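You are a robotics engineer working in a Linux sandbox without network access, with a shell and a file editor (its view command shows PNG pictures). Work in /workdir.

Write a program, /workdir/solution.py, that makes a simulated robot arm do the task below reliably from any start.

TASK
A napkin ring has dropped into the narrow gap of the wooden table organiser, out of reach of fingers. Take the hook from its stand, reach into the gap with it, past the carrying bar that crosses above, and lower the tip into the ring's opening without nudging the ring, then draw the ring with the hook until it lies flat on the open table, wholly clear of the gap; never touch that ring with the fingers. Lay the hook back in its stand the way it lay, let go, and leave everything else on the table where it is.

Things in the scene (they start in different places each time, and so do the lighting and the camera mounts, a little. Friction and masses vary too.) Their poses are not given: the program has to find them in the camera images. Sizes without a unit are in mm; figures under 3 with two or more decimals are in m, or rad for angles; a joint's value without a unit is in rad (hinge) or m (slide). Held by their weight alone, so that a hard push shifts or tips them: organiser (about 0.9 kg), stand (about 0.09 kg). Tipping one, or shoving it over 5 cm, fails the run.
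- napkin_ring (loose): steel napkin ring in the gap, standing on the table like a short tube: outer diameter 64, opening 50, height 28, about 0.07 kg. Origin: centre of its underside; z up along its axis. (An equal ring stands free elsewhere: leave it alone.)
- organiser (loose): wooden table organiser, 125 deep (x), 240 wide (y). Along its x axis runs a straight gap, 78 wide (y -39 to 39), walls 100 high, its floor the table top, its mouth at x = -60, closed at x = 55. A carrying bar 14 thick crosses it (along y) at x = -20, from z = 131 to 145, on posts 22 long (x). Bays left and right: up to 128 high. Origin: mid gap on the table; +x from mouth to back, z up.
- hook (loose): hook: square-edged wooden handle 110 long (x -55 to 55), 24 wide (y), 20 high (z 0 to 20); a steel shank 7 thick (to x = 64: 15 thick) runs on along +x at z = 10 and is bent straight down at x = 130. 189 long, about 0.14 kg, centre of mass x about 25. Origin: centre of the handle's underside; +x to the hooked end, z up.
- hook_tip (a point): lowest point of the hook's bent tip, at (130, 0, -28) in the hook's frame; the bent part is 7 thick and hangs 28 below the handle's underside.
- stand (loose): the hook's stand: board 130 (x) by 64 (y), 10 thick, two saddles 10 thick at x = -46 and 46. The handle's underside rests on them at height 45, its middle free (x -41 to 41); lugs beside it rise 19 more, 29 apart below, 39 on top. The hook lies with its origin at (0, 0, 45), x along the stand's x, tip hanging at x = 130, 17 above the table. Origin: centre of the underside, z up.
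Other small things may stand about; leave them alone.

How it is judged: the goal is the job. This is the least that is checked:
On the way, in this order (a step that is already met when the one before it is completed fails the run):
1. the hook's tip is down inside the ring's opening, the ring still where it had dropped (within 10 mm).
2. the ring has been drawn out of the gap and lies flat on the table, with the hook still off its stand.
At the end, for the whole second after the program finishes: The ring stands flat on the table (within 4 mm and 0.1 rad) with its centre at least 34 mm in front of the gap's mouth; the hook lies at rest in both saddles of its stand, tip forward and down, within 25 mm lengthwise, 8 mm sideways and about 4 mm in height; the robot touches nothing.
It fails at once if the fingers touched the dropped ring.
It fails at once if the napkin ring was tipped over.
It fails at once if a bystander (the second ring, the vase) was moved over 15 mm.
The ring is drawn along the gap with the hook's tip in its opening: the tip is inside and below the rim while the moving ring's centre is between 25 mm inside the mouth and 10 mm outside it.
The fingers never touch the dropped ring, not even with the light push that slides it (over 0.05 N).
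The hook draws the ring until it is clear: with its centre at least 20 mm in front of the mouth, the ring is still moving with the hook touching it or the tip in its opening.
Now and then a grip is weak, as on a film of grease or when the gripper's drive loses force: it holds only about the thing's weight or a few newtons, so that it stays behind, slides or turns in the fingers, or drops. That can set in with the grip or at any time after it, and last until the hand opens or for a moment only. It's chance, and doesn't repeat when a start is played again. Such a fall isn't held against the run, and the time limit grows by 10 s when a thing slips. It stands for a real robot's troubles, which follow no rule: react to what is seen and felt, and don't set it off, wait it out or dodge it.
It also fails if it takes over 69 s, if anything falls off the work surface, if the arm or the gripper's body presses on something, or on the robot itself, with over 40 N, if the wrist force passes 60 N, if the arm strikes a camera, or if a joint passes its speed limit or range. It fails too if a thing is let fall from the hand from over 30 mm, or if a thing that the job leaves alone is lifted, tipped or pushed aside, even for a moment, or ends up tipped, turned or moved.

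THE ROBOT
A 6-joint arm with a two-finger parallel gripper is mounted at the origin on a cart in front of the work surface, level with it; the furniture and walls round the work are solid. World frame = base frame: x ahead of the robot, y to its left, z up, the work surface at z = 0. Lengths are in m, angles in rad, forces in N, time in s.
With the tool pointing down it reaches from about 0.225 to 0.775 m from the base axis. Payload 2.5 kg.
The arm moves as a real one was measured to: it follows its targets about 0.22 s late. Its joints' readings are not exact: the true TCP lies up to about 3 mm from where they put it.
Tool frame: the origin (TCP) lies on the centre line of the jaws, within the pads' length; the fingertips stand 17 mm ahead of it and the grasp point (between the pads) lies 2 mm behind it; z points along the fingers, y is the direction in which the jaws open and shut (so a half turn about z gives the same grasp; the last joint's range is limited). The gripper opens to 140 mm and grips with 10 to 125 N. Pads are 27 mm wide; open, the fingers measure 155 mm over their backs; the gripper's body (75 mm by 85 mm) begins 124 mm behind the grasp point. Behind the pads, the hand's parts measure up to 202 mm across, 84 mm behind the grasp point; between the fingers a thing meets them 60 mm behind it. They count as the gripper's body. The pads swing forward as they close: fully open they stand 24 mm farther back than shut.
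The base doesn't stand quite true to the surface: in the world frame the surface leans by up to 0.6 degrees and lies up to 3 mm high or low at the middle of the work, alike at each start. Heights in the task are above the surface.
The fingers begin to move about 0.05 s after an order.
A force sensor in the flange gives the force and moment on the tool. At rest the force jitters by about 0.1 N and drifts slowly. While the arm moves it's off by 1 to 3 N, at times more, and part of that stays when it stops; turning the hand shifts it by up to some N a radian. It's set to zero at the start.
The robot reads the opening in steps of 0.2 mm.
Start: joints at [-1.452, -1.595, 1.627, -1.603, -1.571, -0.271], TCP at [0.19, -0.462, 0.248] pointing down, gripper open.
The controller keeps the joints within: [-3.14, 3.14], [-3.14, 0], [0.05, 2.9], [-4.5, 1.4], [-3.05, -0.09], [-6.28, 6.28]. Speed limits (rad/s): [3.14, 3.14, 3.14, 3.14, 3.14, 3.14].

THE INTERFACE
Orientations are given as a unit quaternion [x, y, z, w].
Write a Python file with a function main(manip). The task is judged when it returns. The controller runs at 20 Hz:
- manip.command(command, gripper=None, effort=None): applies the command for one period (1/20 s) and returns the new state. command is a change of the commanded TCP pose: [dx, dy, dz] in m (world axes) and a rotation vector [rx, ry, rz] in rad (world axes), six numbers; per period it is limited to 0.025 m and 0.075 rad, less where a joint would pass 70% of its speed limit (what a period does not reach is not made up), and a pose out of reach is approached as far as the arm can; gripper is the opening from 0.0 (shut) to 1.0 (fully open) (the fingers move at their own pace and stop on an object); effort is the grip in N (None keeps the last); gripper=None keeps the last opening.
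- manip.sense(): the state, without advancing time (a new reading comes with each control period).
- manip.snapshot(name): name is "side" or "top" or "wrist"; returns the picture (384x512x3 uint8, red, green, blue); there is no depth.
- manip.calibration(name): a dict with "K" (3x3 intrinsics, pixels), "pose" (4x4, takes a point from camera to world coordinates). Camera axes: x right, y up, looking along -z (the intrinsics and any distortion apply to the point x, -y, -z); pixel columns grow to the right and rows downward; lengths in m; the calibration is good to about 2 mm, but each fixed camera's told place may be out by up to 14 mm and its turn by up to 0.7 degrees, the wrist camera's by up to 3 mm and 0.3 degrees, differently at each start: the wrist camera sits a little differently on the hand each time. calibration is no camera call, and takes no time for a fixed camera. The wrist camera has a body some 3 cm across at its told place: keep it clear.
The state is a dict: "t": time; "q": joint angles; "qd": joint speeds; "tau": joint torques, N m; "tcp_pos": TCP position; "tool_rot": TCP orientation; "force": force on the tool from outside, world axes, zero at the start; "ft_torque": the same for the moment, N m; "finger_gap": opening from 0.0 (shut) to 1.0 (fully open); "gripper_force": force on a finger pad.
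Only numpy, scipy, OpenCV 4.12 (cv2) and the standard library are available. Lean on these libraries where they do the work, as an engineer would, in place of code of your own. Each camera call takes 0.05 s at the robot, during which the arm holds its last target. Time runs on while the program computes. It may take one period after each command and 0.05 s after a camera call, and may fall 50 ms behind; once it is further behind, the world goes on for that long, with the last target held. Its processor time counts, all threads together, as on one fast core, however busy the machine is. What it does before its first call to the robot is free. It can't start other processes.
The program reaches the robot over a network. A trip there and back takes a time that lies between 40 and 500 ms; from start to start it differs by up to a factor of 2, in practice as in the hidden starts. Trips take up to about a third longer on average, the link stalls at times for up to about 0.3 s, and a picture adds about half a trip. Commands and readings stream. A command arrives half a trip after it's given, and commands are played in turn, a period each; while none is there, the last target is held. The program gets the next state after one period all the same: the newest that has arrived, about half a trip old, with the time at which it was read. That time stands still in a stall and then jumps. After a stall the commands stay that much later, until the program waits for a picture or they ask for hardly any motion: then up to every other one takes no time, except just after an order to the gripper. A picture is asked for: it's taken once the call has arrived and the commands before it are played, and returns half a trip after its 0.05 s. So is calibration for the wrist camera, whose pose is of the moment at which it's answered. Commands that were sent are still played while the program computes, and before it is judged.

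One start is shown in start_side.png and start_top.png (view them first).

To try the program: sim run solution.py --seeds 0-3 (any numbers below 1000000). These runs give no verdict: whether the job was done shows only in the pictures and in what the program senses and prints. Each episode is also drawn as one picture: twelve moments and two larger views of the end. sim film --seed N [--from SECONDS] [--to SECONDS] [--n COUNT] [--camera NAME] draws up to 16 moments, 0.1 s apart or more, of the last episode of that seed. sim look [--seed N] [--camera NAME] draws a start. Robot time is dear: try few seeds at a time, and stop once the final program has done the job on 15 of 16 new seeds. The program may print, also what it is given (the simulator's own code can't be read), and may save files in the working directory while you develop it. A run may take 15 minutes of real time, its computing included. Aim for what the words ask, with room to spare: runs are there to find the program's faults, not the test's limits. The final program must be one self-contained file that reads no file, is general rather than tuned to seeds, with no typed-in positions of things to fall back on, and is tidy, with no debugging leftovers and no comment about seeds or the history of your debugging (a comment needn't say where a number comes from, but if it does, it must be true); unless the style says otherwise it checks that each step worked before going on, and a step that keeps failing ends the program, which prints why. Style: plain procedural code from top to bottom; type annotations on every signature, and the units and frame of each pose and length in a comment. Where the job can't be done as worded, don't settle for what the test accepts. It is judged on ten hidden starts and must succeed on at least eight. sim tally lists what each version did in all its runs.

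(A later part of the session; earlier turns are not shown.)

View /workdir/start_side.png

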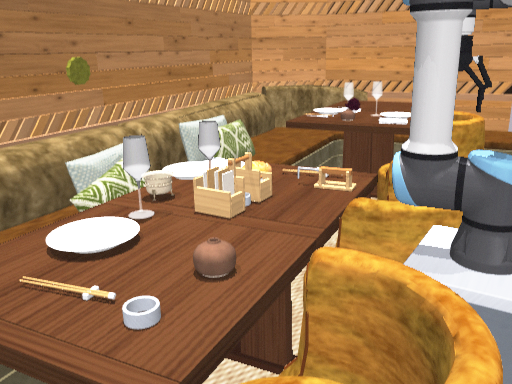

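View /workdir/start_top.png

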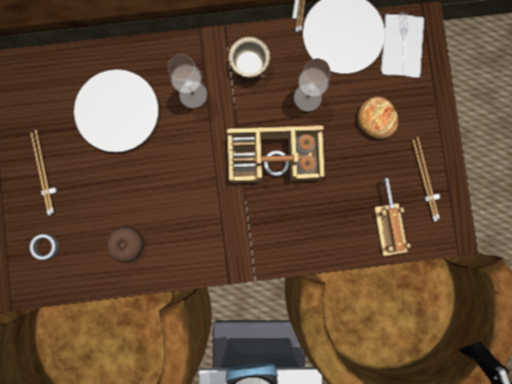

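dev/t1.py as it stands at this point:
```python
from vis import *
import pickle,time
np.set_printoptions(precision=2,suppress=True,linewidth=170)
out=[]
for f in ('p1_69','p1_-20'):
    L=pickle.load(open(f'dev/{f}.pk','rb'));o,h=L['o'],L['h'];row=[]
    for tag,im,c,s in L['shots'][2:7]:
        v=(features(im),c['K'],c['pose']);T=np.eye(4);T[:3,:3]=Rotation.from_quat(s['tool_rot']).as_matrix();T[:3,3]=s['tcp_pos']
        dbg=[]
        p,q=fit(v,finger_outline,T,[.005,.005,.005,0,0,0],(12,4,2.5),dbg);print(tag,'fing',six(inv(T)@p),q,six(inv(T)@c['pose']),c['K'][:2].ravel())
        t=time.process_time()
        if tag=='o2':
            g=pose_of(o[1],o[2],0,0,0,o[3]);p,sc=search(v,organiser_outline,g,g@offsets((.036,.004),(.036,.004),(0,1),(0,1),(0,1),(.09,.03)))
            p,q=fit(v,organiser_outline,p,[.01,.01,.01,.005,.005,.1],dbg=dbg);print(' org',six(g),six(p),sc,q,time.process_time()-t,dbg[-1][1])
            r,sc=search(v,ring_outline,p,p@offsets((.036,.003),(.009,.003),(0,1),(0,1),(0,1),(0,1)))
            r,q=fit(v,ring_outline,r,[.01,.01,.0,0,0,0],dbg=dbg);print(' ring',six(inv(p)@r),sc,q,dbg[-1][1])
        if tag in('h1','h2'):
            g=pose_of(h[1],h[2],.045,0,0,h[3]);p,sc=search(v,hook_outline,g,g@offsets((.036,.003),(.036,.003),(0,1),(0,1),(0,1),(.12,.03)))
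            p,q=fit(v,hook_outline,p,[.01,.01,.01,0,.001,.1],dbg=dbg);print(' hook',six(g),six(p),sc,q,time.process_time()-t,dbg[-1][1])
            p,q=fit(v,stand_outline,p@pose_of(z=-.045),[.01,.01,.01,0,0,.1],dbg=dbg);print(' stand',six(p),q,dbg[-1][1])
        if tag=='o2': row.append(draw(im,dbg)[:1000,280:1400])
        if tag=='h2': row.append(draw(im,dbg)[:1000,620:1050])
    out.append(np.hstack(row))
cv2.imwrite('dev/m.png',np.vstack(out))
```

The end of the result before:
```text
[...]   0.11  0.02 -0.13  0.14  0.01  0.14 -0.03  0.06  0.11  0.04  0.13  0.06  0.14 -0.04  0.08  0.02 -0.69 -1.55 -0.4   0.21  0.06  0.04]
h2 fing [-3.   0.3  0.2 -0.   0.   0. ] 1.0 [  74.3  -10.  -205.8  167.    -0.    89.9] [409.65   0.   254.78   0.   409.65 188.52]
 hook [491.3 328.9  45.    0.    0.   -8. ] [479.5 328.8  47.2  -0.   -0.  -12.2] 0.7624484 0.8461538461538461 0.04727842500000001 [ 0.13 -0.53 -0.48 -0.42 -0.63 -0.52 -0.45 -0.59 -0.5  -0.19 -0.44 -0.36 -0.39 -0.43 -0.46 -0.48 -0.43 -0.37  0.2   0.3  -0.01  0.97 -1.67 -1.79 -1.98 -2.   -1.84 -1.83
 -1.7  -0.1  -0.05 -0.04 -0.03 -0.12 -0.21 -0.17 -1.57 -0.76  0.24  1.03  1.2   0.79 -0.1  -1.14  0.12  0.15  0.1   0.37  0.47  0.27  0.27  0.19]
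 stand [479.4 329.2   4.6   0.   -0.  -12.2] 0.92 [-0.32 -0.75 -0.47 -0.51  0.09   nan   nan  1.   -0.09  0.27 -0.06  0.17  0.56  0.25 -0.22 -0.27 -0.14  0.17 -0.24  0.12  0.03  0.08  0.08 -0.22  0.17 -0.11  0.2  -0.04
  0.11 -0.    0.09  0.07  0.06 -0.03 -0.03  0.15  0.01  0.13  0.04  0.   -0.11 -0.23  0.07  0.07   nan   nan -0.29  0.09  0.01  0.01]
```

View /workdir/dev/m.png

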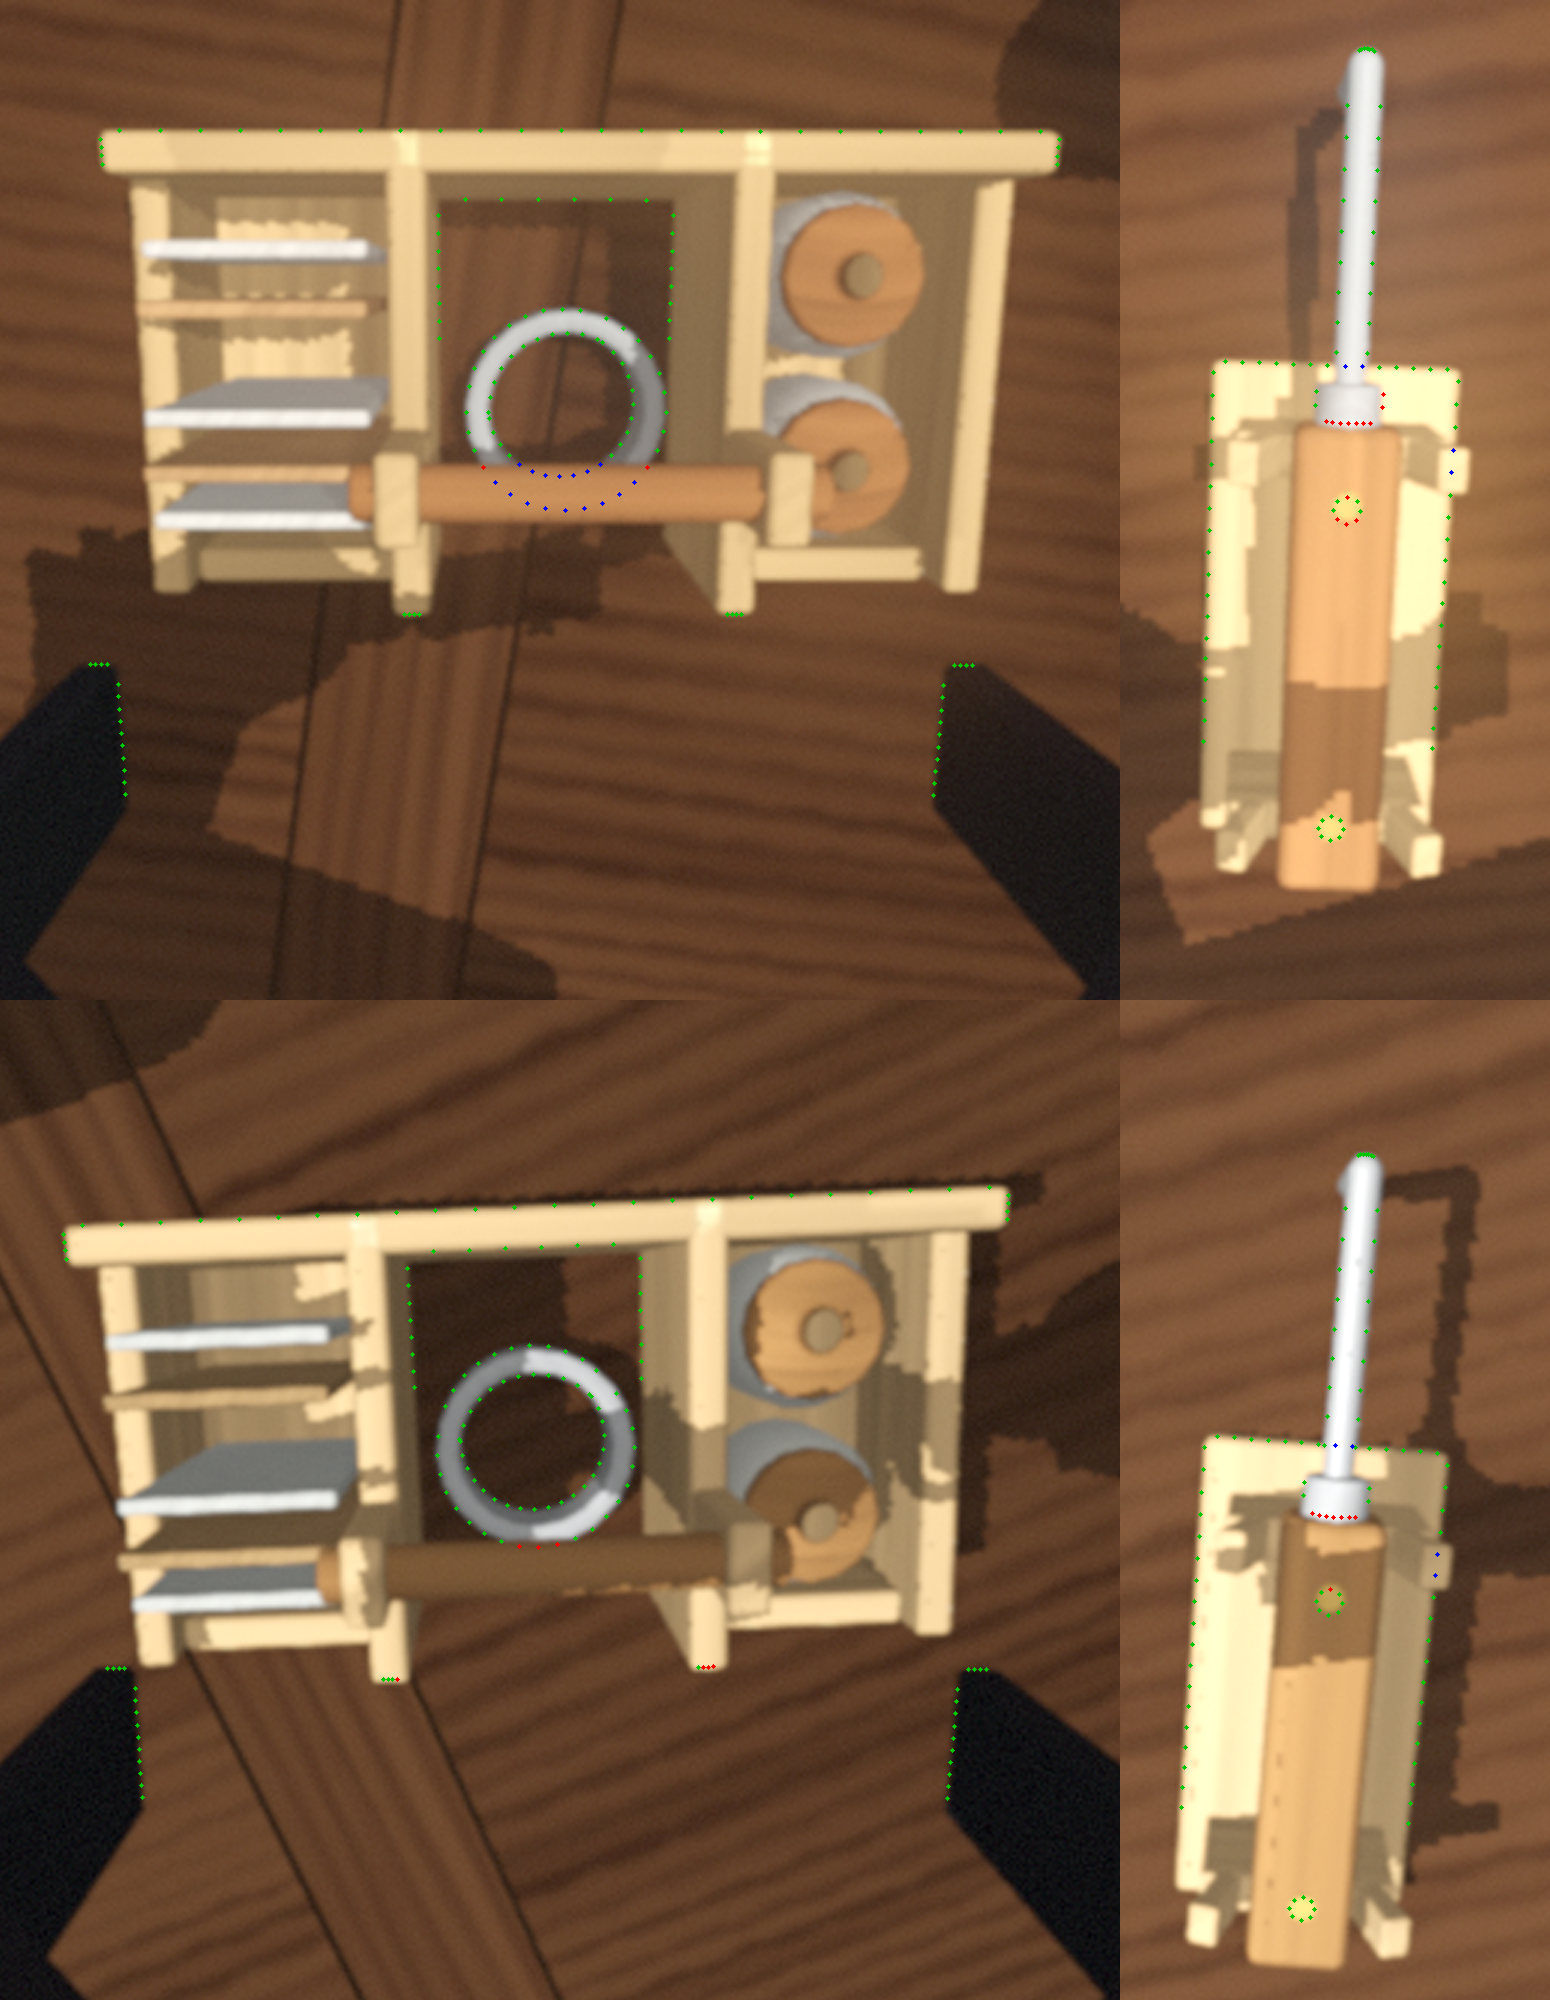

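```bash
cd /workdir; cat > solution.py <<'E'
"""Draw a napkin ring out of the organiser's gap with the hook, then lay the hook back.

Lengths are in m, angles in rad, forces in N and times in s, unless a comment says mm or px.
A pose is a 4x4 matrix that takes points from a thing's own frame, as the task defines it, to
the frame that the comment names. "World" is the robot's base frame.
"""
import itertools
from types import SimpleNamespace
from typing import Any, Callable

import cv2
import numpy as np
from numpy.linalg import inv, norm
from scipy.optimize import least_squares
from scipy.spatial.transform import Rotation

Array = np.ndarray
View = tuple[Array, Array, Array]  # colour maps, intrinsics (px), camera pose in the view's frame
Outline = Callable[[Array], Array]  # camera position (m, thing's frame) -> edge samples

X, Y, Z = np.eye(3)
STEEL, YELLOW, DARK = range(3)  # channels of the colour maps

PERIOD = 0.05  # s
FULL_OPENING = 0.140  # m between the pads
GRASP_OPENING = 0.056  # m between the pads on the way to and from the handle
EFFORT = 60.0  # N
FREE_SPEED, CARRY_SPEED, FINE_SPEED, TOUCH_SPEED = 0.40, 0.16, 0.06, 0.02  # m/s at the peak
TURN_SPEED = 1.0  # rad/s at the peak
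BUMP_FORCE = 15.0  # N, change of the wrist force that stops a move
TOUCH_FORCE = 6.0  # N, the same for the last few mm of setting the hook down
ATTEMPTS = 5

TIP = np.array([0.130, 0.0, -0.028])  # m, hook frame
GRASP = np.array([0.022, 0.0, 0.010])  # m, hook frame: on the handle's axis, by the centre of mass
REST_PITCH = -np.arctan2(0.028, 0.185)  # rad, the hook resting on its tip and its handle's end
SADDLE_HEIGHT = 0.045  # m above the table
CARRY_HEIGHT = 0.080  # m, handle's underside above the table: clears the lugs and the ring
DRAW_HEIGHT = 0.037  # m, handle's underside above the table: the tip is 19 mm below the rim
LOOK_HEIGHT = 0.200  # m, TCP above the table: the fingers clear the carrying bar
TIP_PLAY = 0.0215  # m that the tip can go from the ring's centre before it touches
MOUTH_X = -0.060  # m, organiser frame
ENTRY_X = -0.085  # m, organiser frame: where the tip lines up with the gap
DRAWN_X = -0.112  # m, organiser frame: where the ring's centre is drawn to
CLEAR_X = -0.100  # m, organiser frame: a ring whose centre is past this is clear of the gap


# ---------------------------------------------------------------- geometry

def poses_of(rows: Array) -> Array:
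    """Poses from rows of x, y, z (m) and roll, pitch, yaw (rad), in the frame of the rows."""
    poses = np.tile(np.eye(4), (len(rows), 1, 1))
    poses[:, :3, :3] = Rotation.from_euler("xyz", rows[:, 3:]).as_matrix()
    poses[:, :3, 3] = rows[:, :3]
    return poses


def pose_of(x: float = 0.0, y: float = 0.0, z: float = 0.0,
            roll: float = 0.0, pitch: float = 0.0, yaw: float = 0.0) -> Array:
    """One pose from a position (m) and angles (rad), in the frame in which they are given."""
    return poses_of(np.array([[x, y, z, roll, pitch, yaw]]))[0]


def angles_of(pose: Array) -> Array:
    """Roll, pitch and yaw (rad) of a pose, in the pose's reference frame."""
    return Rotation.from_matrix(pose[:3, :3]).as_euler("xyz")


def apply(pose: Array, points: Array) -> Array:
    """Take points (m) from a thing's frame to the reference frame of its pose."""
    return points @ pose[:3, :3].T + pose[:3, 3]


def unit(vectors: Array) -> Array:
    return vectors / norm(vectors, axis=-1, keepdims=True)


def levelled(pose: Array, z: float) -> Array:
    """A world pose without its roll and pitch, at the world height z (m)."""
    return pose_of(pose[0, 3], pose[1, 3], z, yaw=angles_of(pose)[2])


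def offsets(**spans: tuple[float, float]) -> Array:
    """A grid of small poses; each keyword of pose_of takes a half width and a step (m or rad)."""
    axes = [spans.get(name, (0.0, 1.0)) for name in ("x", "y", "z", "roll", "pitch", "yaw")]
    ticks = [np.linspace(-half, half, 2 * round(half / step) + 1) for half, step in axes]
    return poses_of(np.array(list(itertools.product(*ticks))))


def between(start: Array, end: Array, shares: Array) -> Array:
    """The poses at these shares of the straight way between two poses of one frame (m)."""
    turn = Rotation.from_matrix(end[:3, :3] @ start[:3, :3].T).as_rotvec()
    poses = np.tile(start, (len(shares), 1, 1))
    poses[:, :3, :3] = Rotation.from_rotvec(np.outer(shares, turn)).as_matrix() @ start[:3, :3]
    poses[:, :3, 3] += np.outer(shares, end[:3, 3] - start[:3, 3])
    return poses


def step_between(start: Array, end: Array) -> Array:
    """Shift (m) and rotation vector (rad) from one pose to another, in their reference axes."""
    turn = Rotation.from_matrix(end[:3, :3] @ start[:3, :3].T).as_rotvec()
    return np.r_[end[:3, 3] - start[:3, 3], turn]


# ---------------------------------------------------------------- outlines of the things
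# An edge sample is a row of position (m), outward normal and colour channel, in the thing's
# frame. The figures that build them are in mm. `eye` is the camera's position (m, thing's frame).

def line(start: Any, end: Any, normal: Array, count: int, channel: int) -> Array:
    points = np.linspace(start, end, count) / 1000
    return np.column_stack([points, np.tile(normal, (count, 1)), np.full(count, channel)])


def arc(centre: Any, radius: float, u: Array, v: Array, angles: Array, channel: int) -> Array:
    normals = np.outer(np.cos(angles), u) + np.outer(np.sin(angles), v)
    points = (np.array(centre) + radius * normals) / 1000
    return np.column_stack([points, normals, np.full(len(angles), channel)])


def rod(start: Any, end: Any, radius: float, count: int, eye: Array) -> Array:
    """Both silhouette lines of a round steel rod."""
    side = unit(np.cross(np.subtract(end, start), 1000 * eye - start))
    return np.vstack([line(start + radius * n, end + radius * n, n, count, STEEL)
                      for n in (side, -side)])


def hook_outline(eye: Array) -> Array:
    """Shank and ferrule, with the rivets and the bend from above, or the bent part from a side."""
    up = unit((1000 * eye - (0, 0, 10)) * (0, 1, 1))
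    side = np.cross(up, X)
    joint = arc((55, 0, 10), 7.5, up, side, np.linspace(-0.7, 0.7, 7), STEEL)
    joint[:, 3:6] = -X
    parts = [joint, rod((70, 0, 10), (122, 0, 10), 3.5, 9, eye),
             rod((58, 0, 10), (61, 0, 10), 7.5, 2, eye)]
    if abs(up[1]) > 0.75:
        parts.append(rod((130, 0, 0), (130, 0, -22), 3.5, 8, eye))
    else:
        ahead = unit(np.cross(side, (130, 0, 10) - 1000 * eye))
        parts.append(arc((130, 0, 10), 3.5, ahead, side, np.linspace(-0.5, 0.5, 7), STEEL))
        parts += [arc((x, 0, 20.5), 2.8, X, Y, np.arange(8) * np.pi / 4, YELLOW) for x in (38, -38)]
    return np.vstack(parts)


def organiser_outline(eye: Array) -> Array:
    """Top of the back wall, and the feet and front ends of the gap's walls."""
    parts = [line((65, -115, 100), (65, 115, 100), X, 24, YELLOW)]
    for s in (1, -1):
        parts += [line((57, 120 * s, 100), (63, 120 * s, 100), s * Y, 5, YELLOW),
                  line((10, 39 * s, 0), (45, 39 * s, 0), -s * Y, 8, YELLOW),
                  line((-60, 42 * s, 100), (-60, 46 * s, 100), -X, 4, YELLOW)]
    return np.vstack(parts)


def stand_outline(eye: Array) -> Array:
    """Front and sides of the board."""
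    sides = [line((0, 32 * s, 10), (62, 32 * s, 10), s * Y, 14, YELLOW) for s in (1, -1)]
    return np.vstack([line((65, -29, 10), (65, 29, 10), X, 14, YELLOW), *sides])


def ring_outline(eye: Array) -> Array:
    """Outer and inner silhouette: the rim, or the foot where the wall faces the camera."""
    angles = np.arange(32) * np.pi / 16
    outer, inner = (arc((0, 0, 28), radius, X, Y, angles, STEEL) for radius in (32, 25))
    inner[:, 3:6] *= -1
    edges = np.vstack([outer, inner])
    edges[np.sum((eye - edges[:, :3]) * edges[:, 3:6], axis=1) > 0, 2] = 0.0
    return edges


def finger_outline(eye: Array) -> Array:
    """Tips of the fully open fingers, in the tool frame."""
    parts = []
    for s in (1, -1):
        parts += [line((10, 70 * s, -7), (-10, 70 * s, -7), -s * Y, 10, DARK),
                  line((13.5, 71.5 * s, -7), (13.5, 74.5 * s, -7), X, 4, DARK)]
    return np.vstack(parts)


# ---------------------------------------------------------------- vision

def colour_maps(image: Array) -> Array:
    """Steel, yellow (pale wood, brass) and dark; the first two are near 0 on the table."""
    red, green, blue = cv2.split(image.astype(np.float32))
    maps = cv2.merge([(blue - 0.5 * red) / 60, (green - 0.68 * red) / 30, -red / 60])
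    return cv2.GaussianBlur(maps, (0, 0), 0.6)


def project(intrinsics: Array, points: Array) -> Array:
    """Column and row (px) of points (m, camera frame)."""
    depth = -points[..., 2]
    return np.stack([intrinsics[0, 2] + intrinsics[0, 0] * points[..., 0] / depth,
                     intrinsics[1, 2] - intrinsics[1, 1] * points[..., 1] / depth], axis=-1)


def resample(image: Array, pixels: Array) -> Array:
    """The image's values at a 2-D array of (column, row) positions (px)."""
    return cv2.remap(image, pixels.astype(np.float32), None, cv2.INTER_LINEAR,
                     borderMode=cv2.BORDER_REPLICATE)


def match_plan(image: Array, camera: dict, z: float, patches: list, name: str) -> Array:
    """Rough world pose, on the table, of a thing seen from above.

    `patches` are rectangles (x0, x1, y0, y1 in mm, thing's frame) with their colours, and are
    matched with the picture as it falls on the plane at the world height z (m).
    """
    cell = 0.003  # m per px of the plan
    xs, ys = np.arange(0.25, 1.0, cell), np.arange(-0.63, 0.63, cell)  # m, world: the arm's reach
    plane = np.stack(np.meshgrid(xs, ys, [z], indexing="ij"), axis=-1)[:, :, 0]
    plan = resample(image, project(camera["K"], apply(inv(camera["pose"]), plane)))
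    best_score, best_pose = 0.0, np.eye(4)
    for yaw in np.radians(np.arange(-44, 45, 4)):
        corners = [apply(pose_of(yaw=yaw), np.array(
            [(x0, y0, 0), (x1, y0, 0), (x1, y1, 0), (x0, y1, 0)]) / 1000)[:, :2] / cell
            for x0, x1, y0, y1, _ in patches]  # px of the plan
        low = np.vstack(corners).min(axis=0) - 5
        size = (np.vstack(corners).max(axis=0) + 6 - low).astype(int)
        template = np.full((*size, 3), (70, 42, 30), np.uint8)
        for polygon, patch in zip(corners, patches):
            polygon = np.round(16 * (polygon - low)[:, ::-1]).astype(np.int32)
            cv2.fillConvexPoly(template, polygon, patch[4], shift=4)
        scores = cv2.matchTemplate(plan, cv2.GaussianBlur(template, (0, 0), 0.8),
                                   cv2.TM_CCOEFF_NORMED)
        _, score, _, (column, row) = cv2.minMaxLoc(scores)
        if score > best_score:
            best_score = score
            best_pose = pose_of(xs[row] - low[0] * cell, ys[column] - low[1] * cell, yaw=yaw)
    require(best_score > 0.5, f"the top camera doesn't show the {name}")
    return best_pose


def search(view: View, outline: Outline, candidates: Array) -> Array:
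    """The candidate pose (m, view's frame) with the most contrast across the outline."""
    maps, intrinsics, camera = view
    in_camera = (inv(camera) @ candidates).astype(np.float32)
    edges = outline(inv(in_camera[len(in_camera) // 2])[:3, 3])
    probes = np.vstack([edges[:, :3] + d * edges[:, 3:6] for d in (-0.003, 0.003)])  # m
    channels = np.tile(edges[:, 6], 2).astype(int)
    weights = np.repeat([1.0, -1.0], len(edges))
    maps = np.clip(maps, 0.0, 1.0)
    scores = []
    for batch in np.array_split(in_camera, 1 + len(in_camera) // 2000):
        points = probes.astype(np.float32) @ batch[:, :3, :3].mT + batch[:, None, :3, 3]
        values = resample(maps, project(intrinsics, points))
        scores.append(values[:, np.arange(len(probes)), channels] @ weights)
    return candidates[np.concatenate(scores).argmax()]


def find_edges(maps: Array, pixels: Array, normals: Array, channels: Array,
               reach: float) -> tuple[Array, Array]:
    """Where (px) the colour falls off within `reach` px along each normal, and whether it does."""
    steps = np.arange(-reach - 1, reach + 1.01, 0.25)  # px
    profiles = resample(maps, pixels + steps[:, None, None] * normals)
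    profiles = profiles[:, np.arange(len(pixels)), channels]
    fall, steps = profiles[:-8] - profiles[8:], steps[4:-4, None]
    peak, peak_step = fall.max(axis=0), steps[fall.argmax(axis=0), 0]
    weights = np.clip(fall - 0.7 * peak, 1e-9, None) * (abs(steps - peak_step) <= 1.5)
    shift = np.sum(weights * steps, axis=0) / weights.sum(axis=0)
    shift -= np.where(channels == DARK, -0.3, 0.3)  # px: blur spreads the brighter side
    in_picture = np.all((pixels > 2) & (pixels < np.array(maps.shape[1::-1]) - 3), axis=1)
    return pixels + shift[:, None] * normals, in_picture & (peak > 0.15) & (abs(peak_step) < reach)


def fit(view: View, outline: Outline, guess: Array, slack: Array,
        reaches: tuple[float, ...] = (7.0, 4.0, 2.5)) -> tuple[Array, float]:
    """Refine a pose (m, view's frame); also give the share of the outline that lies on edges.

    `slack` is the guess's uncertainty in the order of pose_of (m, rad, thing's frame).
    """
    maps, intrinsics, camera = view
    start = inv(camera) @ guess
    change = np.zeros(6)  # in units of the slack

    def misfit(trial: Array, points: Array, targets: Array, normals: Array) -> Array:
        pixels = project(intrinsics, apply(start @ pose_of(*trial * slack), points))
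        return np.r_[np.sum((pixels - targets) * normals, axis=1), 0.5 * trial]

    for reach in reaches:
        pose = start @ pose_of(*change * slack)  # camera frame
        edges = outline(inv(pose)[:3, 3])
        pixels = project(intrinsics, apply(pose, edges[:, :3]))
        outside = project(intrinsics, apply(pose, edges[:, :3] + 0.001 * edges[:, 3:6]))
        normals = unit(outside - pixels)
        targets, seen = find_edges(maps, pixels, normals, edges[:, 6].astype(int), reach)
        result = least_squares(misfit, change, loss="soft_l1", f_scale=0.4, max_nfev=10,
                               args=(edges[seen, :3], targets[seen], normals[seen]))
        change = result.x
    support = np.sum(abs(result.fun[:-6]) < 1.2) / len(edges)
    return guess @ pose_of(*change * slack), float(support)


# ---------------------------------------------------------------- the arm

def require(condition: Any, why: str) -> None:
    """End the job, with the reason, unless the condition holds."""
    if not condition:
        raise RuntimeError(why)


def tool_pose(state: dict) -> Array:
    """The TCP's pose as read (m, world)."""
    pose = pose_of(*state["tcp_pos"])
    pose[:3, :3] = Rotation.from_quat(state["tool_rot"]).as_matrix()
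    return pose


def connect(manip: Any) -> SimpleNamespace:
    """The record of the robot, with the wrist camera's mount corrected on the fingertips."""
    calibration = manip.calibration("wrist")
    state = manip.sense()
    robot = SimpleNamespace(
        manip=manip, state=state, intrinsics=calibration["K"],
        target=tool_pose(state),  # commanded TCP pose (m, world)
        mount=inv(tool_pose(state)) @ calibration["pose"],  # camera's pose (m, tool frame)
        grip=None)  # pose of the hook while it is held (m, tool frame)
    fingers, support = fit(hand_view(robot), finger_outline, np.eye(4),
                           np.array([0.005, 0.005, 0.005, 0, 0, 0]), (13.0, 4.0, 2.5))
    require(support > 0.6, "the wrist camera doesn't show the fingertips")
    robot.mount = inv(fingers) @ robot.mount
    return robot


def opening(robot: SimpleNamespace) -> float:
    """Distance between the pads (m)."""
    return robot.state["finger_gap"] * FULL_OPENING


def handle_between_pads(robot: SimpleNamespace) -> bool:
    return 0.016 < opening(robot) < 0.030  # m


def send(robot: SimpleNamespace, target: Array) -> None:
    """Command a TCP pose (m, world) for one period."""
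    robot.state = robot.manip.command(step_between(robot.target, target))
    robot.target = target


def move(robot: SimpleNamespace, goal: Array, speed: float, limit: float = BUMP_FORCE) -> bool:
    """Take the TCP straight to a pose (m, world) at a peak speed (m/s).

    Gives False, and stops, if the held hook is lost or the wrist force changes by `limit` (N).
    """
    way = step_between(robot.target, goal)
    duration = max(1.5 * norm(way[:3]) / speed, 1.5 * norm(way[3:]) / TURN_SPEED,
                   2.0 * np.sqrt(norm(way[:3])), PERIOD)  # the last but one bounds acceleration
    times = np.linspace(0, 1, int(np.ceil(duration / PERIOD)) + 1)[1:]
    force = robot.state["force"]
    for pose in between(robot.target, goal, 3 * times**2 - 2 * times**3):
        send(robot, pose)
        if robot.grip is not None and not handle_between_pads(robot):
            return False
        if norm(robot.state["force"] - force) > limit:
            halt(robot)
            return False
    return True


def halt(robot: SimpleNamespace) -> None:
    """Take the target back to where the arm was last read."""
    way = step_between(robot.target, tool_pose(robot.state))
    count = 1 + int(max(norm(way[:3]) / 0.02, norm(way[3:]) / 0.06))  # m and rad per period
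    for pose in between(robot.target, tool_pose(robot.state), np.arange(1, count + 1) / count):
        send(robot, pose)


def settle(robot: SimpleNamespace, tolerance: float = 0.0005) -> None:
    """Wait until the TCP is within `tolerance` (m) of its target, or is held up short of it."""
    for _ in range(30):
        error = step_between(tool_pose(robot.state), robot.target)
        if norm(error[:3]) + 0.15 * norm(error[3:]) < tolerance:  # turns count at a 0.15 m lever
            return
        send(robot, robot.target)


def set_fingers(robot: SimpleNamespace, width: float, wait: bool = True) -> None:
    """Order an opening (m), and if asked wait until the fingers are there or stop on something."""
    robot.state = robot.manip.command(np.zeros(6), width / FULL_OPENING, EFFORT)
    history = [opening(robot)]
    while wait and len(history) < 40 and abs(history[-1] - width) > 0.002:
        send(robot, robot.target)
        history.append(opening(robot))
        still = len(history) > 4 and np.ptp(history[-4:]) < 0.0005
        if still and width < history[-1] and robot.state["gripper_force"] > 0.5 * EFFORT:
            return


def hand_view(robot: SimpleNamespace) -> View:
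    """A wrist picture in the tool frame."""
    maps = colour_maps(robot.manip.snapshot("wrist"))
    robot.state = robot.manip.sense()
    return maps, robot.intrinsics, robot.mount


def world_view(robot: SimpleNamespace) -> View:
    """A wrist picture in the world frame, taken with the arm at rest."""
    settle(robot)
    maps, intrinsics, mount = hand_view(robot)
    return maps, intrinsics, tool_pose(robot.state) @ mount


def look_down(robot: SimpleNamespace, spot: Array) -> View:
    """A picture with the empty hand from straight above a level pose on the table (m, world)."""
    goal = spot @ pose_of(-robot.mount[0, 3], robot.mount[1, 3], LOOK_HEIGHT, roll=np.pi)
    if robot.target[2, 3] < goal[2, 3] - 0.02:
        rise = pose_of(z=goal[2, 3] - robot.target[2, 3])
        require(move(robot, rise @ robot.target, FREE_SPEED), "the hand is caught on the way up")
    require(move(robot, goal, FREE_SPEED), "the hand bumped into something above the table")
    return world_view(robot)


# ---------------------------------------------------------------- finding the things

def survey(manip: Any) -> tuple[Array, Array]:
    """Rough poses (m, world) of the organiser and of the stand, from the top camera."""
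    image, camera = manip.snapshot("top"), manip.calibration("top")
    pale, bay = (230, 190, 135), (150, 115, 80)
    organiser = [(-60, 65, 39, 120, bay), (-60, 65, -120, -39, bay), (56, 64, -120, 120, pale),
                 (-62, -54, 40, 118, pale), (-62, -54, -118, -40, pale)]
    organiser += [(-60, 64, y - 4, y + 4, pale) for y in (-114, -44, 44, 114)]
    stand = [(-65, 65, -30, 30, (190, 150, 105)), (-55, 55, -11, 11, (205, 130, 80)),
             (55, 133, -3, 3, (200, 200, 205))]
    return (match_plan(image, camera, 0.100, organiser, "organiser"),
            match_plan(image, camera, 0.055, stand, "hook on its stand"))


def locate_ring(view: View, organiser: Array, candidates: Array) -> Array | None:
    """The ring's centre (m, organiser frame) near one of the candidates (m, organiser frame)."""
    guess = search(view, ring_outline, organiser @ candidates)
    ring, support = fit(view, ring_outline, guess, np.array([0.01, 0.01, 0, 0, 0, 0]))
    return (inv(organiser) @ ring)[:3, 3] if support > 0.4 else None


def inspect_gap(robot: SimpleNamespace, guess: Array) -> tuple[Array, Array]:
    """The organiser's pose (m, world), near a guess, and the ring's centre (m, organiser frame)."""
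    for _ in range(3):
        view = look_down(robot, guess @ pose_of(x=0.030))
        grid = offsets(x=(0.04, 0.004), y=(0.04, 0.004), yaw=(0.12, 0.03))
        organiser, support = fit(view, organiser_outline,
                                 search(view, organiser_outline, guess @ grid),
                                 np.array([0.01, 0.01, 0.01, 0, 0, 0.1]))
        grid = pose_of(x=-0.060) @ offsets(x=(0.084, 0.003), y=(0.021, 0.003))
        ring = locate_ring(view, organiser, grid)
        if support > 0.6 and ring is not None:
            return organiser, ring
        guess = levelled(organiser, guess[2, 3]) @ pose_of(x=-0.010)
    raise RuntimeError("the wrist camera doesn't show the organiser with the ring")


def locate_stand(view: View, guess: Array) -> tuple[Array, bool]:
    """The stand's pose (m, world) near a guess, and whether it was seen."""
    grid = offsets(x=(0.018, 0.003), y=(0.018, 0.003), yaw=(0.16, 0.04))
    stand, support = fit(view, stand_outline, search(view, stand_outline, guess @ grid),
                         np.array([0.01, 0.01, 0, 0, 0, 0.1]))
    return (stand, True) if support > 0.55 else (guess, False)


def locate_seated_hook(robot: SimpleNamespace, guess: Array) -> tuple[Array | None, View]:
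    """The hook's pose (m, world) if it lies level in a stand near the guess (m, world)."""
    view = look_down(robot, guess @ pose_of(x=0.100))
    grid = offsets(x=(0.039, 0.003), y=(0.039, 0.003), yaw=(0.15, 0.03))
    hook = search(view, hook_outline, guess @ pose_of(z=SADDLE_HEIGHT) @ grid)
    hook, support = fit(view, hook_outline, hook, np.array([0.01, 0.01, 0.01, 0, 0, 0.1]))
    return hook if support > 0.75 else None, view


def locate_loose_hook(robot: SimpleNamespace, guess: Array) -> Array:
    """The hook's pose (m, world), however it lies, near a level pose on the table (m, world)."""
    rests = [pose_of(z=0.008, pitch=REST_PITCH), pose_of(z=0.027), pose_of(z=SADDLE_HEIGHT)]
    rests += [pose_of(z=z, roll=roll) @ pose_of(z=-GRASP[2])
              for roll in (np.pi / 2, -np.pi / 2) for z in (0.012, 0.050)]  # on a side
    near = offsets(x=(0.024, 0.004), y=(0.032, 0.004), yaw=(0.24, 0.06))
    far = offsets(x=(0.065, 0.005), y=(0.080, 0.005), yaw=(0.96, 0.08))
    slack = np.array([0.01, 0.01, 0.02, 0.1, 0.1, 0.1])
    for _ in range(3):
        view = look_down(robot, guess @ pose_of(x=0.100))
        for grid in (near, far):
            grid = guess @ pose_of(x=0.070) @ grid @ pose_of(x=-0.070)  # turned about the shank
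            fits = [fit(view, hook_outline, search(view, hook_outline, grid @ rest), slack)
                    for rest in rests]
            hook, support = max(fits, key=lambda found: found[1])
            if support > 0.75:
                break
        centred = norm(apply(inv(guess) @ hook, TIP)[:2] - TIP[:2]) < 0.040
        if support > 0.7 and centred:
            return hook
        guess = levelled(hook, guess[2, 3])
    raise RuntimeError("the wrist camera doesn't show where the hook lies")


# ---------------------------------------------------------------- handling the hook

def held_hook(robot: SimpleNamespace) -> Array:
    """Pose of the held hook when the arm is at its target (m, world)."""
    return robot.target @ robot.grip


def grip_holds(robot: SimpleNamespace, tolerance: float = 0.004) -> bool:
    """Whether the hook still sits in the hand within `tolerance` (m); if not, note how it sits."""
    view = hand_view(robot)
    if not handle_between_pads(robot):
        return False
    slack = np.array([0.01, 0.01, 0.01, 0.02, 0.1, 0.1])
    grip, support = fit(view, hook_outline, robot.grip, slack, (4.0, 2.5))
    if support < 0.7:
        grid = offsets(x=(0.024, 0.003), z=(0.024, 0.006), pitch=(0.8, 0.05)) @ robot.grip
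        wider = fit(view, hook_outline, search(view, hook_outline, grid), slack)
        grip, support = max((grip, support), wider, key=lambda found: found[1])
    if support < 0.4:
        return False
    marks = np.array([GRASP, TIP])
    if norm(apply(grip, marks) - apply(robot.grip, marks), axis=1).max() < tolerance:
        return True
    robot.grip = grip
    return False


def carry(robot: SimpleNamespace, goal: Array, speed: float, leg: float = 0.10) -> bool:
    """Take the hook straight to a pose (m, world), checking the grip every `leg` (m)."""
    start = held_hook(robot)
    count = 1 + int(norm(goal[:3, 3] - start[:3, 3]) / leg)
    for pose in between(start, goal, np.arange(1, count + 1) / count):
        moved = move(robot, pose @ inv(robot.grip), speed)
        if not (grip_holds(robot) and moved):
            return False
    return True


def above_table(tool: Array, table: float) -> Array:
    """A TCP pose (m, world), raised if need be to keep the fingertips off a table at that z (m)."""
    corners = np.array([(x, y, 0.017) for x in (-0.0135, 0.0135) for y in (-0.02, 0.02)])  # tool
    return pose_of(z=max(0.0, table + 0.004 - apply(tool, corners)[:, 2].min())) @ tool


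def table_height(scene: SimpleNamespace, pose: Array) -> float:
    """World z (m) of the table under a world pose, between the organiser's and the stand's."""
    things = np.array([scene.organiser[:3, 3], scene.stand[:3, 3]])
    distances = norm(things[:, :2] - pose[:2, 3], axis=1)
    return float(np.average(things[:, 2], weights=distances[::-1]))


def box_distance(box: Array, low: Any, high: Any, points: Array) -> Array:
    """Distance in plan (m) of world points from a rectangle (m) in the frame of a world pose."""
    local = apply(inv(box), points)[..., :2]
    return norm(local - np.clip(local, low, high), axis=-1)


def plan_route(scene: SimpleNamespace, start: Array, goal: Array) -> list[Array]:
    """Hook poses (m, world) of a short way at carrying height, round the organiser and the lugs."""
    body = np.array([TIP, (0.10, 0, 0), (0.06, 0, 0), (0.02, 0.03, 0), (0.02, -0.03, 0)])  # hook
    middles = between(start, goal, np.array([0.25, 0.5, 0.75]))
    shifts = offsets(x=(0.09, 0.03), y=(0.06, 0.03))
    routes = [[start, goal]] + [[start, via, goal] for middle in middles for via in middle @ shifts]
    costs = []
    for route in routes:
        cost = 0.02 * len(route)  # m
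        for here, there in zip(route, route[1:]):
            poses = between(here, there, np.linspace(0, 1, 16))
            points = body @ poses[:, :3, :3].mT + poses[:, None, :3, 3]
            bays = [box_distance(scene.organiser, (MOUTH_X, y), (0.065, y + 0.081), points)
                    for y in (-0.120, 0.039)]
            lugs = box_distance(scene.stand, (-0.051, -0.032), (0.051, 0.032), points[:, 0])
            room = np.minimum(np.min(bays, axis=(0, 2)), lugs)
            intrusion = np.mean(np.clip(1 - room / 0.022, 0, None))
            cost += norm(there[:3, 3] - here[:3, 3]) * (1 + 100 * intrusion)
        costs.append(cost)
    return routes[int(np.argmin(costs))][1:]


def travel(robot: SimpleNamespace, scene: SimpleNamespace, goal: Array) -> bool:
    """Carry the hook at carrying height to a pose (m, world)."""
    route = plan_route(scene, held_hook(robot), goal)
    return all(carry(robot, pose, CARRY_SPEED) for pose in route)


def side_of(hook: Array) -> Array:
    """The quarter turn about the handle's axis (pose, m, hook frame) that the hook lies at."""
    roll = np.round(angles_of(hook)[0] / (np.pi / 2)) * np.pi / 2
    return pose_of(*GRASP, roll=roll) @ pose_of(*-GRASP)


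def pick_up(robot: SimpleNamespace, scene: SimpleNamespace, hook: Array) -> bool:
    """Grasp the hook that lies at this pose (m, world) and lift it to carrying height."""
    table = table_height(scene, hook)
    _, pitch, yaw = angles_of(hook)
    handle = pose_of(*apply(hook, GRASP), pitch=pitch, yaw=yaw)  # world
    tool = above_table(handle @ pose_of(z=0.002, roll=np.pi), table)
    pads = apply(inv(scene.organiser) @ tool, np.outer([-1, 0, 1], GRASP_OPENING / 2 * Y))
    require(norm(pads[:, :2] - scene.ring[:2], axis=1).min() > 0.052,
            "the hook's handle lies so near the ring that the fingers would touch it")

    set_fingers(robot, GRASP_OPENING, wait=False)
    if not (move(robot, pose_of(z=0.045) @ tool, FREE_SPEED) and move(robot, tool, 2 * FINE_SPEED)):
        return False
    settle(robot, 0.001)
    set_fingers(robot, 0.0)
    side = side_of(hook)
    robot.grip = inv(tool) @ handle @ pose_of(*-GRASP) @ side
    if not (grip_holds(robot, tolerance=0.0) or handle_between_pads(robot)):
        return False

    upright = held_hook(robot) @ inv(side)
    lifted = levelled(upright, table + CARRY_HEIGHT)
    lifted[:2, 3] += (apply(upright, TIP) - apply(lifted, TIP))[:2]  # the tip goes straight up
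    return carry(robot, lifted @ side, FINE_SPEED)


def let_go(robot: SimpleNamespace) -> None:
    """Open the fingers and draw them back from the handle."""
    robot.grip = None
    set_fingers(robot, GRASP_OPENING)
    require(opening(robot) > GRASP_OPENING - 0.010, "the fingers don't open")
    require(move(robot, robot.target @ pose_of(z=-0.045), CARRY_SPEED), "the fingers are caught")


def lower(robot: SimpleNamespace, rest: Array, table: float) -> None:
    """Lower the hook to a resting pose (m, world), or until it meets something on the way."""
    tool = above_table(rest @ inv(robot.grip), table)
    if move(robot, pose_of(z=0.006) @ tool, FINE_SPEED):
        settle(robot, 0.002)
        move(robot, pose_of(z=0.0005) @ tool, TOUCH_SPEED, TOUCH_FORCE)
    settle(robot, 0.001)


def tip_over(scene: SimpleNamespace, x: float, y: float, height: float) -> Array:
    """Hook pose (m, world) along the gap: tip at x, y and handle at `height` (m, organiser)."""
    return scene.organiser @ pose_of(x - TIP[0], y, height)


def draw_ring(robot: SimpleNamespace, scene: SimpleNamespace) -> bool:
    """Reach in under the bar, lower the tip into the ring, draw it out and lift the tip clear."""
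    x, y, _ = scene.ring  # m, organiser frame
    tip = apply(inv(scene.organiser) @ held_hook(robot), TIP)
    if norm(tip[:2] - (x, y)) > 0.040:
        if not travel(robot, scene, tip_over(scene, min(x, ENTRY_X), y, CARRY_HEIGHT)):
            return False
    scene.reached_in = True
    if not carry(robot, tip_over(scene, x, y, CARRY_HEIGHT), 2 * FINE_SPEED):
        return False
    if not carry(robot, tip_over(scene, x, y, DRAW_HEIGHT), FINE_SPEED):
        return False

    count = 1 + int(abs(x - DRAWN_X) / 0.040)
    for centre in np.linspace(scene.ring, (DRAWN_X, 0.0, 0.0), count + 1)[1:]:
        scene.ring = centre
        if not carry(robot, tip_over(scene, centre[0] - TIP_PLAY, centre[1], DRAW_HEIGHT),
                     FINE_SPEED):
            return False
    settle(robot, 0.002)
    for height in (DRAW_HEIGHT, CARRY_HEIGHT):
        if not carry(robot, tip_over(scene, DRAWN_X, 0.0, height), FINE_SPEED):
            return False

    grid = pose_of(DRAWN_X) @ offsets(x=(0.021, 0.003), y=(0.021, 0.003))
    ring = locate_ring(world_view(robot), scene.organiser, grid)
    if ring is not None:
        scene.ring = ring
    scene.ring_clear = ring is not None and ring[0] < CLEAR_X
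    return scene.ring_clear


def lay_back(robot: SimpleNamespace, scene: SimpleNamespace) -> bool:
    """Carry the hook to its stand and lay it in the saddles, rolling it upright if on its side."""
    side = side_of(held_hook(robot))
    if not travel(robot, scene, scene.stand @ pose_of(z=CARRY_HEIGHT) @ side):
        return False
    scene.stand, _ = locate_stand(world_view(robot), scene.stand)
    # A hook that is held on its side is rolled most of the way, and settles when let go.
    roll = 0.25 * angles_of(side)[0]
    tilt = pose_of(*GRASP, roll=roll) @ pose_of(*-GRASP)
    corner = 0.012 * abs(np.sin(roll)) - 0.010 * (1 - np.cos(roll))  # m that its low edge sinks
    if not carry(robot, scene.stand @ pose_of(z=CARRY_HEIGHT - 0.008 + corner) @ tilt, FINE_SPEED):
        return False
    lower(robot, scene.stand @ pose_of(z=SADDLE_HEIGHT + corner) @ tilt, scene.stand[2, 3])
    let_go(robot)
    return True


def park(robot: SimpleNamespace, scene: SimpleNamespace) -> Array:
    """After a slip, set the hook down close by and open the hand; gives where to look (m, world)."""
    hook = held_hook(robot)
    table = table_height(scene, hook)
    if handle_between_pads(robot):
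        side = side_of(hook)
        spot = levelled(hook @ inv(side), table)
        rest = pose_of(z=0.008, pitch=REST_PITCH) if side[2, 2] > 0.5 else pose_of(z=0.002) @ side
        axis = apply(spot, np.linspace((-0.055, 0, 0), TIP, 8))
        from_ring = norm(apply(inv(scene.organiser) @ hook, TIP)[:2] - scene.ring[:2])
        if box_distance(scene.stand, (-0.065, -0.032), (0.065, 0.032), axis).min() < 0.030:
            spot, rest = scene.stand, pose_of(z=SADDLE_HEIGHT) @ side
            in_place = norm(hook[:2, 3] - spot[:2, 3]) < 0.008
        elif from_ring < 0.060:
            spot = tip_over(scene, scene.ring[0], scene.ring[1], 0.0)
            in_place = from_ring < TIP_PLAY + 0.004
        else:
            in_place = True
        if not in_place:
            for pose in (levelled(hook @ inv(side), table), spot):
                move(robot, pose @ pose_of(z=CARRY_HEIGHT) @ side @ inv(robot.grip), FINE_SPEED)
        if handle_between_pads(robot):
            lower(robot, spot @ rest, table)
        hook = held_hook(robot)
    let_go(robot)
    return levelled(hook, table)


def lies_seated(stand: Array, hook: Array) -> bool:
    """Whether the hook lies upright in both saddles of the stand (both poses m, world)."""
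    error = inv(stand @ pose_of(z=SADDLE_HEIGHT)) @ hook
    return bool(np.all(abs(error[:3, 3]) < (0.008, 0.005, 0.004))
                and np.all(abs(angles_of(error)) < (0.25, 0.06, 0.08)))


# ---------------------------------------------------------------- the job

def do_job(manip: Any) -> None:
    rough_organiser, rough_stand = survey(manip)  # m, world
    robot = connect(manip)
    organiser, ring = inspect_gap(robot, rough_organiser)
    hook, _ = locate_seated_hook(robot, rough_stand)  # m, world
    if hook is None:
        hook = locate_loose_hook(robot, rough_stand)
    scene = SimpleNamespace(
        organiser=organiser,  # pose (m, world)
        stand=levelled(hook, hook[2, 3] - SADDLE_HEIGHT),  # pose (m, world)
        ring=ring,  # centre (m, organiser frame)
        ring_clear=False, reached_in=False)

    for _ in range(ATTEMPTS):
        done = pick_up(robot, scene, hook)
        if done and not scene.ring_clear and side_of(hook)[2, 2] > 0.5:
            done = draw_ring(robot, scene)
        done = done and lay_back(robot, scene)

        if done:
            spot = scene.stand  # where the hook should be now (m, world)
        elif robot.grip is None:
            spot = levelled(hook, table_height(scene, hook))
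        else:
            print("The hook slipped or met something: setting it down to grasp it again.")
            spot = park(robot, scene)
        if scene.reached_in and not scene.ring_clear:
            scene.organiser, scene.ring = inspect_gap(robot, scene.organiser)
            scene.ring_clear, scene.reached_in = scene.ring[0] < CLEAR_X, False

        hook = locate_loose_hook(robot, spot)
        if norm(hook[:2, 3] - scene.stand[:2, 3]) < 0.040:
            scene.stand, _ = locate_stand(world_view(robot), scene.stand)
        if scene.ring_clear and lies_seated(scene.stand, hook):
            print(f"Done: the ring's centre is {1000 * (MOUTH_X - scene.ring[0]):.0f} mm in front "
                  "of the gap, and the hook is back in its stand.")
            return
    raise RuntimeError(f"the job isn't done after {ATTEMPTS} grasps of the hook")


def main(manip: Any) -> None:
    try:
        do_job(manip)
    except RuntimeError as reason:
        print(f"Stopped: {reason}.")
E
cat > dev/wrap.py <<'E'

# ---- development wrapper
import pickle as _pk, time as _tm
np.set_printoptions(precision=1,suppress=True,linewidth=170)
def six(p): return np.r_[p[:3,3]*1e3,np.degrees(angles_of(p))].round(1)
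_L={'st':[],'im':[],'fit':[]};_M=[None]
class _P:
    def __init__(s,m): s.m=m
    def command(s,c,g=None,e=None):
        r=s.m.command(c,g,e);_L['st'].append((r,np.array(c),g));return r
    def sense(s): return s.m.sense()
    def snapshot(s,n):
        im=s.m.snapshot(n);_L['im'].append((n,im,s.m.sense()));return im
    def calibration(s,n): return s.m.calibration(n)
def _t(): return '%5.1f'%_M[0].sense()['t']
_fit=fit
def fit(view,outline,guess,*a):
    p,q=_fit(view,outline,guess,*a);_L['fit'].append((len(_L['im'])-1,outline.__name__,view[1],view[2],guess,p,q))
    if VERB: st=_M[0].sense();print(_t(),'  ',len(_L['im'])-1,outline.__name__[:5],six(p),'%.2f'%q,'gap %.1f F %.0f'%(st['finger_gap']*140,st['gripper_force']))
    return p,q
def _w(name):
    f=globals()[name]
    def g(*a,**k):
        r=f(*a,**k)
        if name in('move','grip_holds'):
            if not r: st=_M[0].sense();print(_t(),name,'False',st['force'],'gap %.1f F %.0f'%(st['finger_gap']*140,st['gripper_force']),six(a[0].grip) if a[0].grip is not None else '')
        elif name=='lies_seated': print(_t(),name,r,six(inv(a[0])@a[1]),'stand',six(a[0]))
        elif name=='inspect_gap': print(_t(),name,six(r[0]),r[1]*1e3)
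        elif name=='locate_stand': print(_t(),name,six(r[0]),r[1])
        elif name=='connect': print(_t(),name,six(r.mount))
        else: print(_t(),name,six(r) if isinstance(r,np.ndarray) else r)
        return r
    globals()[name]=g
for _n in 'connect move grip_holds pick_up draw_ring lay_back park lies_seated inspect_gap locate_loose_hook locate_stand'.split(): _w(_n)
_main=main
def main(manip):
    _M[0]=manip
    try: _main(_P(manip))
    finally:
        f='dev/log_%d.pk'%(_tm.time()*1000%1e8);_pk.dump(_L,open(f,'wb'));print(f)
E
cat > dev/mk.sh <<'E'
(cat solution.py; echo "VERB=$1"; [ -n "$2" ] && cat $2; cat dev/wrap.py) > dev/run.py
E
cat > dev/t2.py <<'E'
import sys;sys.path.insert(0,'.')
from solution import *
import pickle,time
def six(p): return np.r_[p[:3,3]*1e3,np.degrees(angles_of(p))].round(1)
np.set_printoptions(precision=2,suppress=True,linewidth=170)
for f in ('p1_69','p1_-20'):
    L=pickle.load(open(f'dev/{f}.pk','rb'));S={s[0]:s for s in L['shots']}
    m=SimpleNamespace(snapshot=lambda n:S['top'][1],calibration=lambda n:S['top'][2])
    t=time.process_time();o,h=survey(m);print(six(o),six(h),time.process_time()-t)
    for k in('h1','h2','h4'):
        v=(colour_maps(S[k][1]),S[k][2]['K'],S[k][2]['pose'])
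        g=search(v,hook_outline,h@pose_of(z=.045)@offsets(x=(0.039, 0.003), y=(0.039, 0.003), yaw=(0.15, 0.03)))
        for sl in ([0.01, 0.01, 0.01, 0, 0, 0.1],[0.01, 0.01, 0.02, .1, .1, 0.1]):
            p,q=fit(v,hook_outline,g,np.array(sl));print(k,six(p),q)
    sc=SimpleNamespace(organiser=o,stand=h);t=time.process_time()
    print([six(p) for p in plan_route(sc,h,tip_over(sc,ENTRY_X,0,0))],time.process_time()-t)
E
python3 dev/t2.py
```

```text
[696.1  68.9   0.    0.    0.   16. ] [489. 297.   0.   0.   0.   0.] 0.587431919
h1 [496.1 290.5  49.9   0.    0.   -2. ] 0.8269230769230769
h1 [495.5 290.6  48.7   0.2   1.4  -2. ] 0.8269230769230769
h2 [496.6 290.4  50.    0.    0.   -2. ] 0.8269230769230769
h2 [495.8 290.5  48.6   0.2   1.5  -2.1] 0.8269230769230769
h4 [496.6 290.4  50.1   0.    0.   -1.9] 0.8269230769230769
h4 [496.  290.4  49.    0.2   1.1  -2. ] 0.8269230769230769
[array([447.5, 133.9,   0. ,   0. ,   0. ,  12. ]), array([489.5,   9.6,   0. ,   0. ,   0. ,  16. ])] 0.035405508999999835
[711.1 -22.7   0.    0.    0.  -16. ] [492.5 326.8   0.    0.    0.   -8. ] 0.5067555679999998
h1 [478.6 328.9  49.3   0.    0.  -12.2] 0.8461538461538461
h1 [477.5 329.4  46.9   1.5   2.  -12.4] 0.8653846153846154
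h2 [478.9 329.   49.4   0.    0.  -12.2] 0.8653846153846154
h2 [478.3 329.4  48.3   1.    0.9 -12.3] 0.8653846153846154
h4 [479.1 329.1  50.    0.    0.  -12.2] 0.8653846153846154
h4 [478.2 329.3  48.3   0.4   1.2 -12.3] 0.8653846153846154
[array([504.5,  36.5,   0. ,   0. ,   0. , -16. ])] 0.03449805699999997
```

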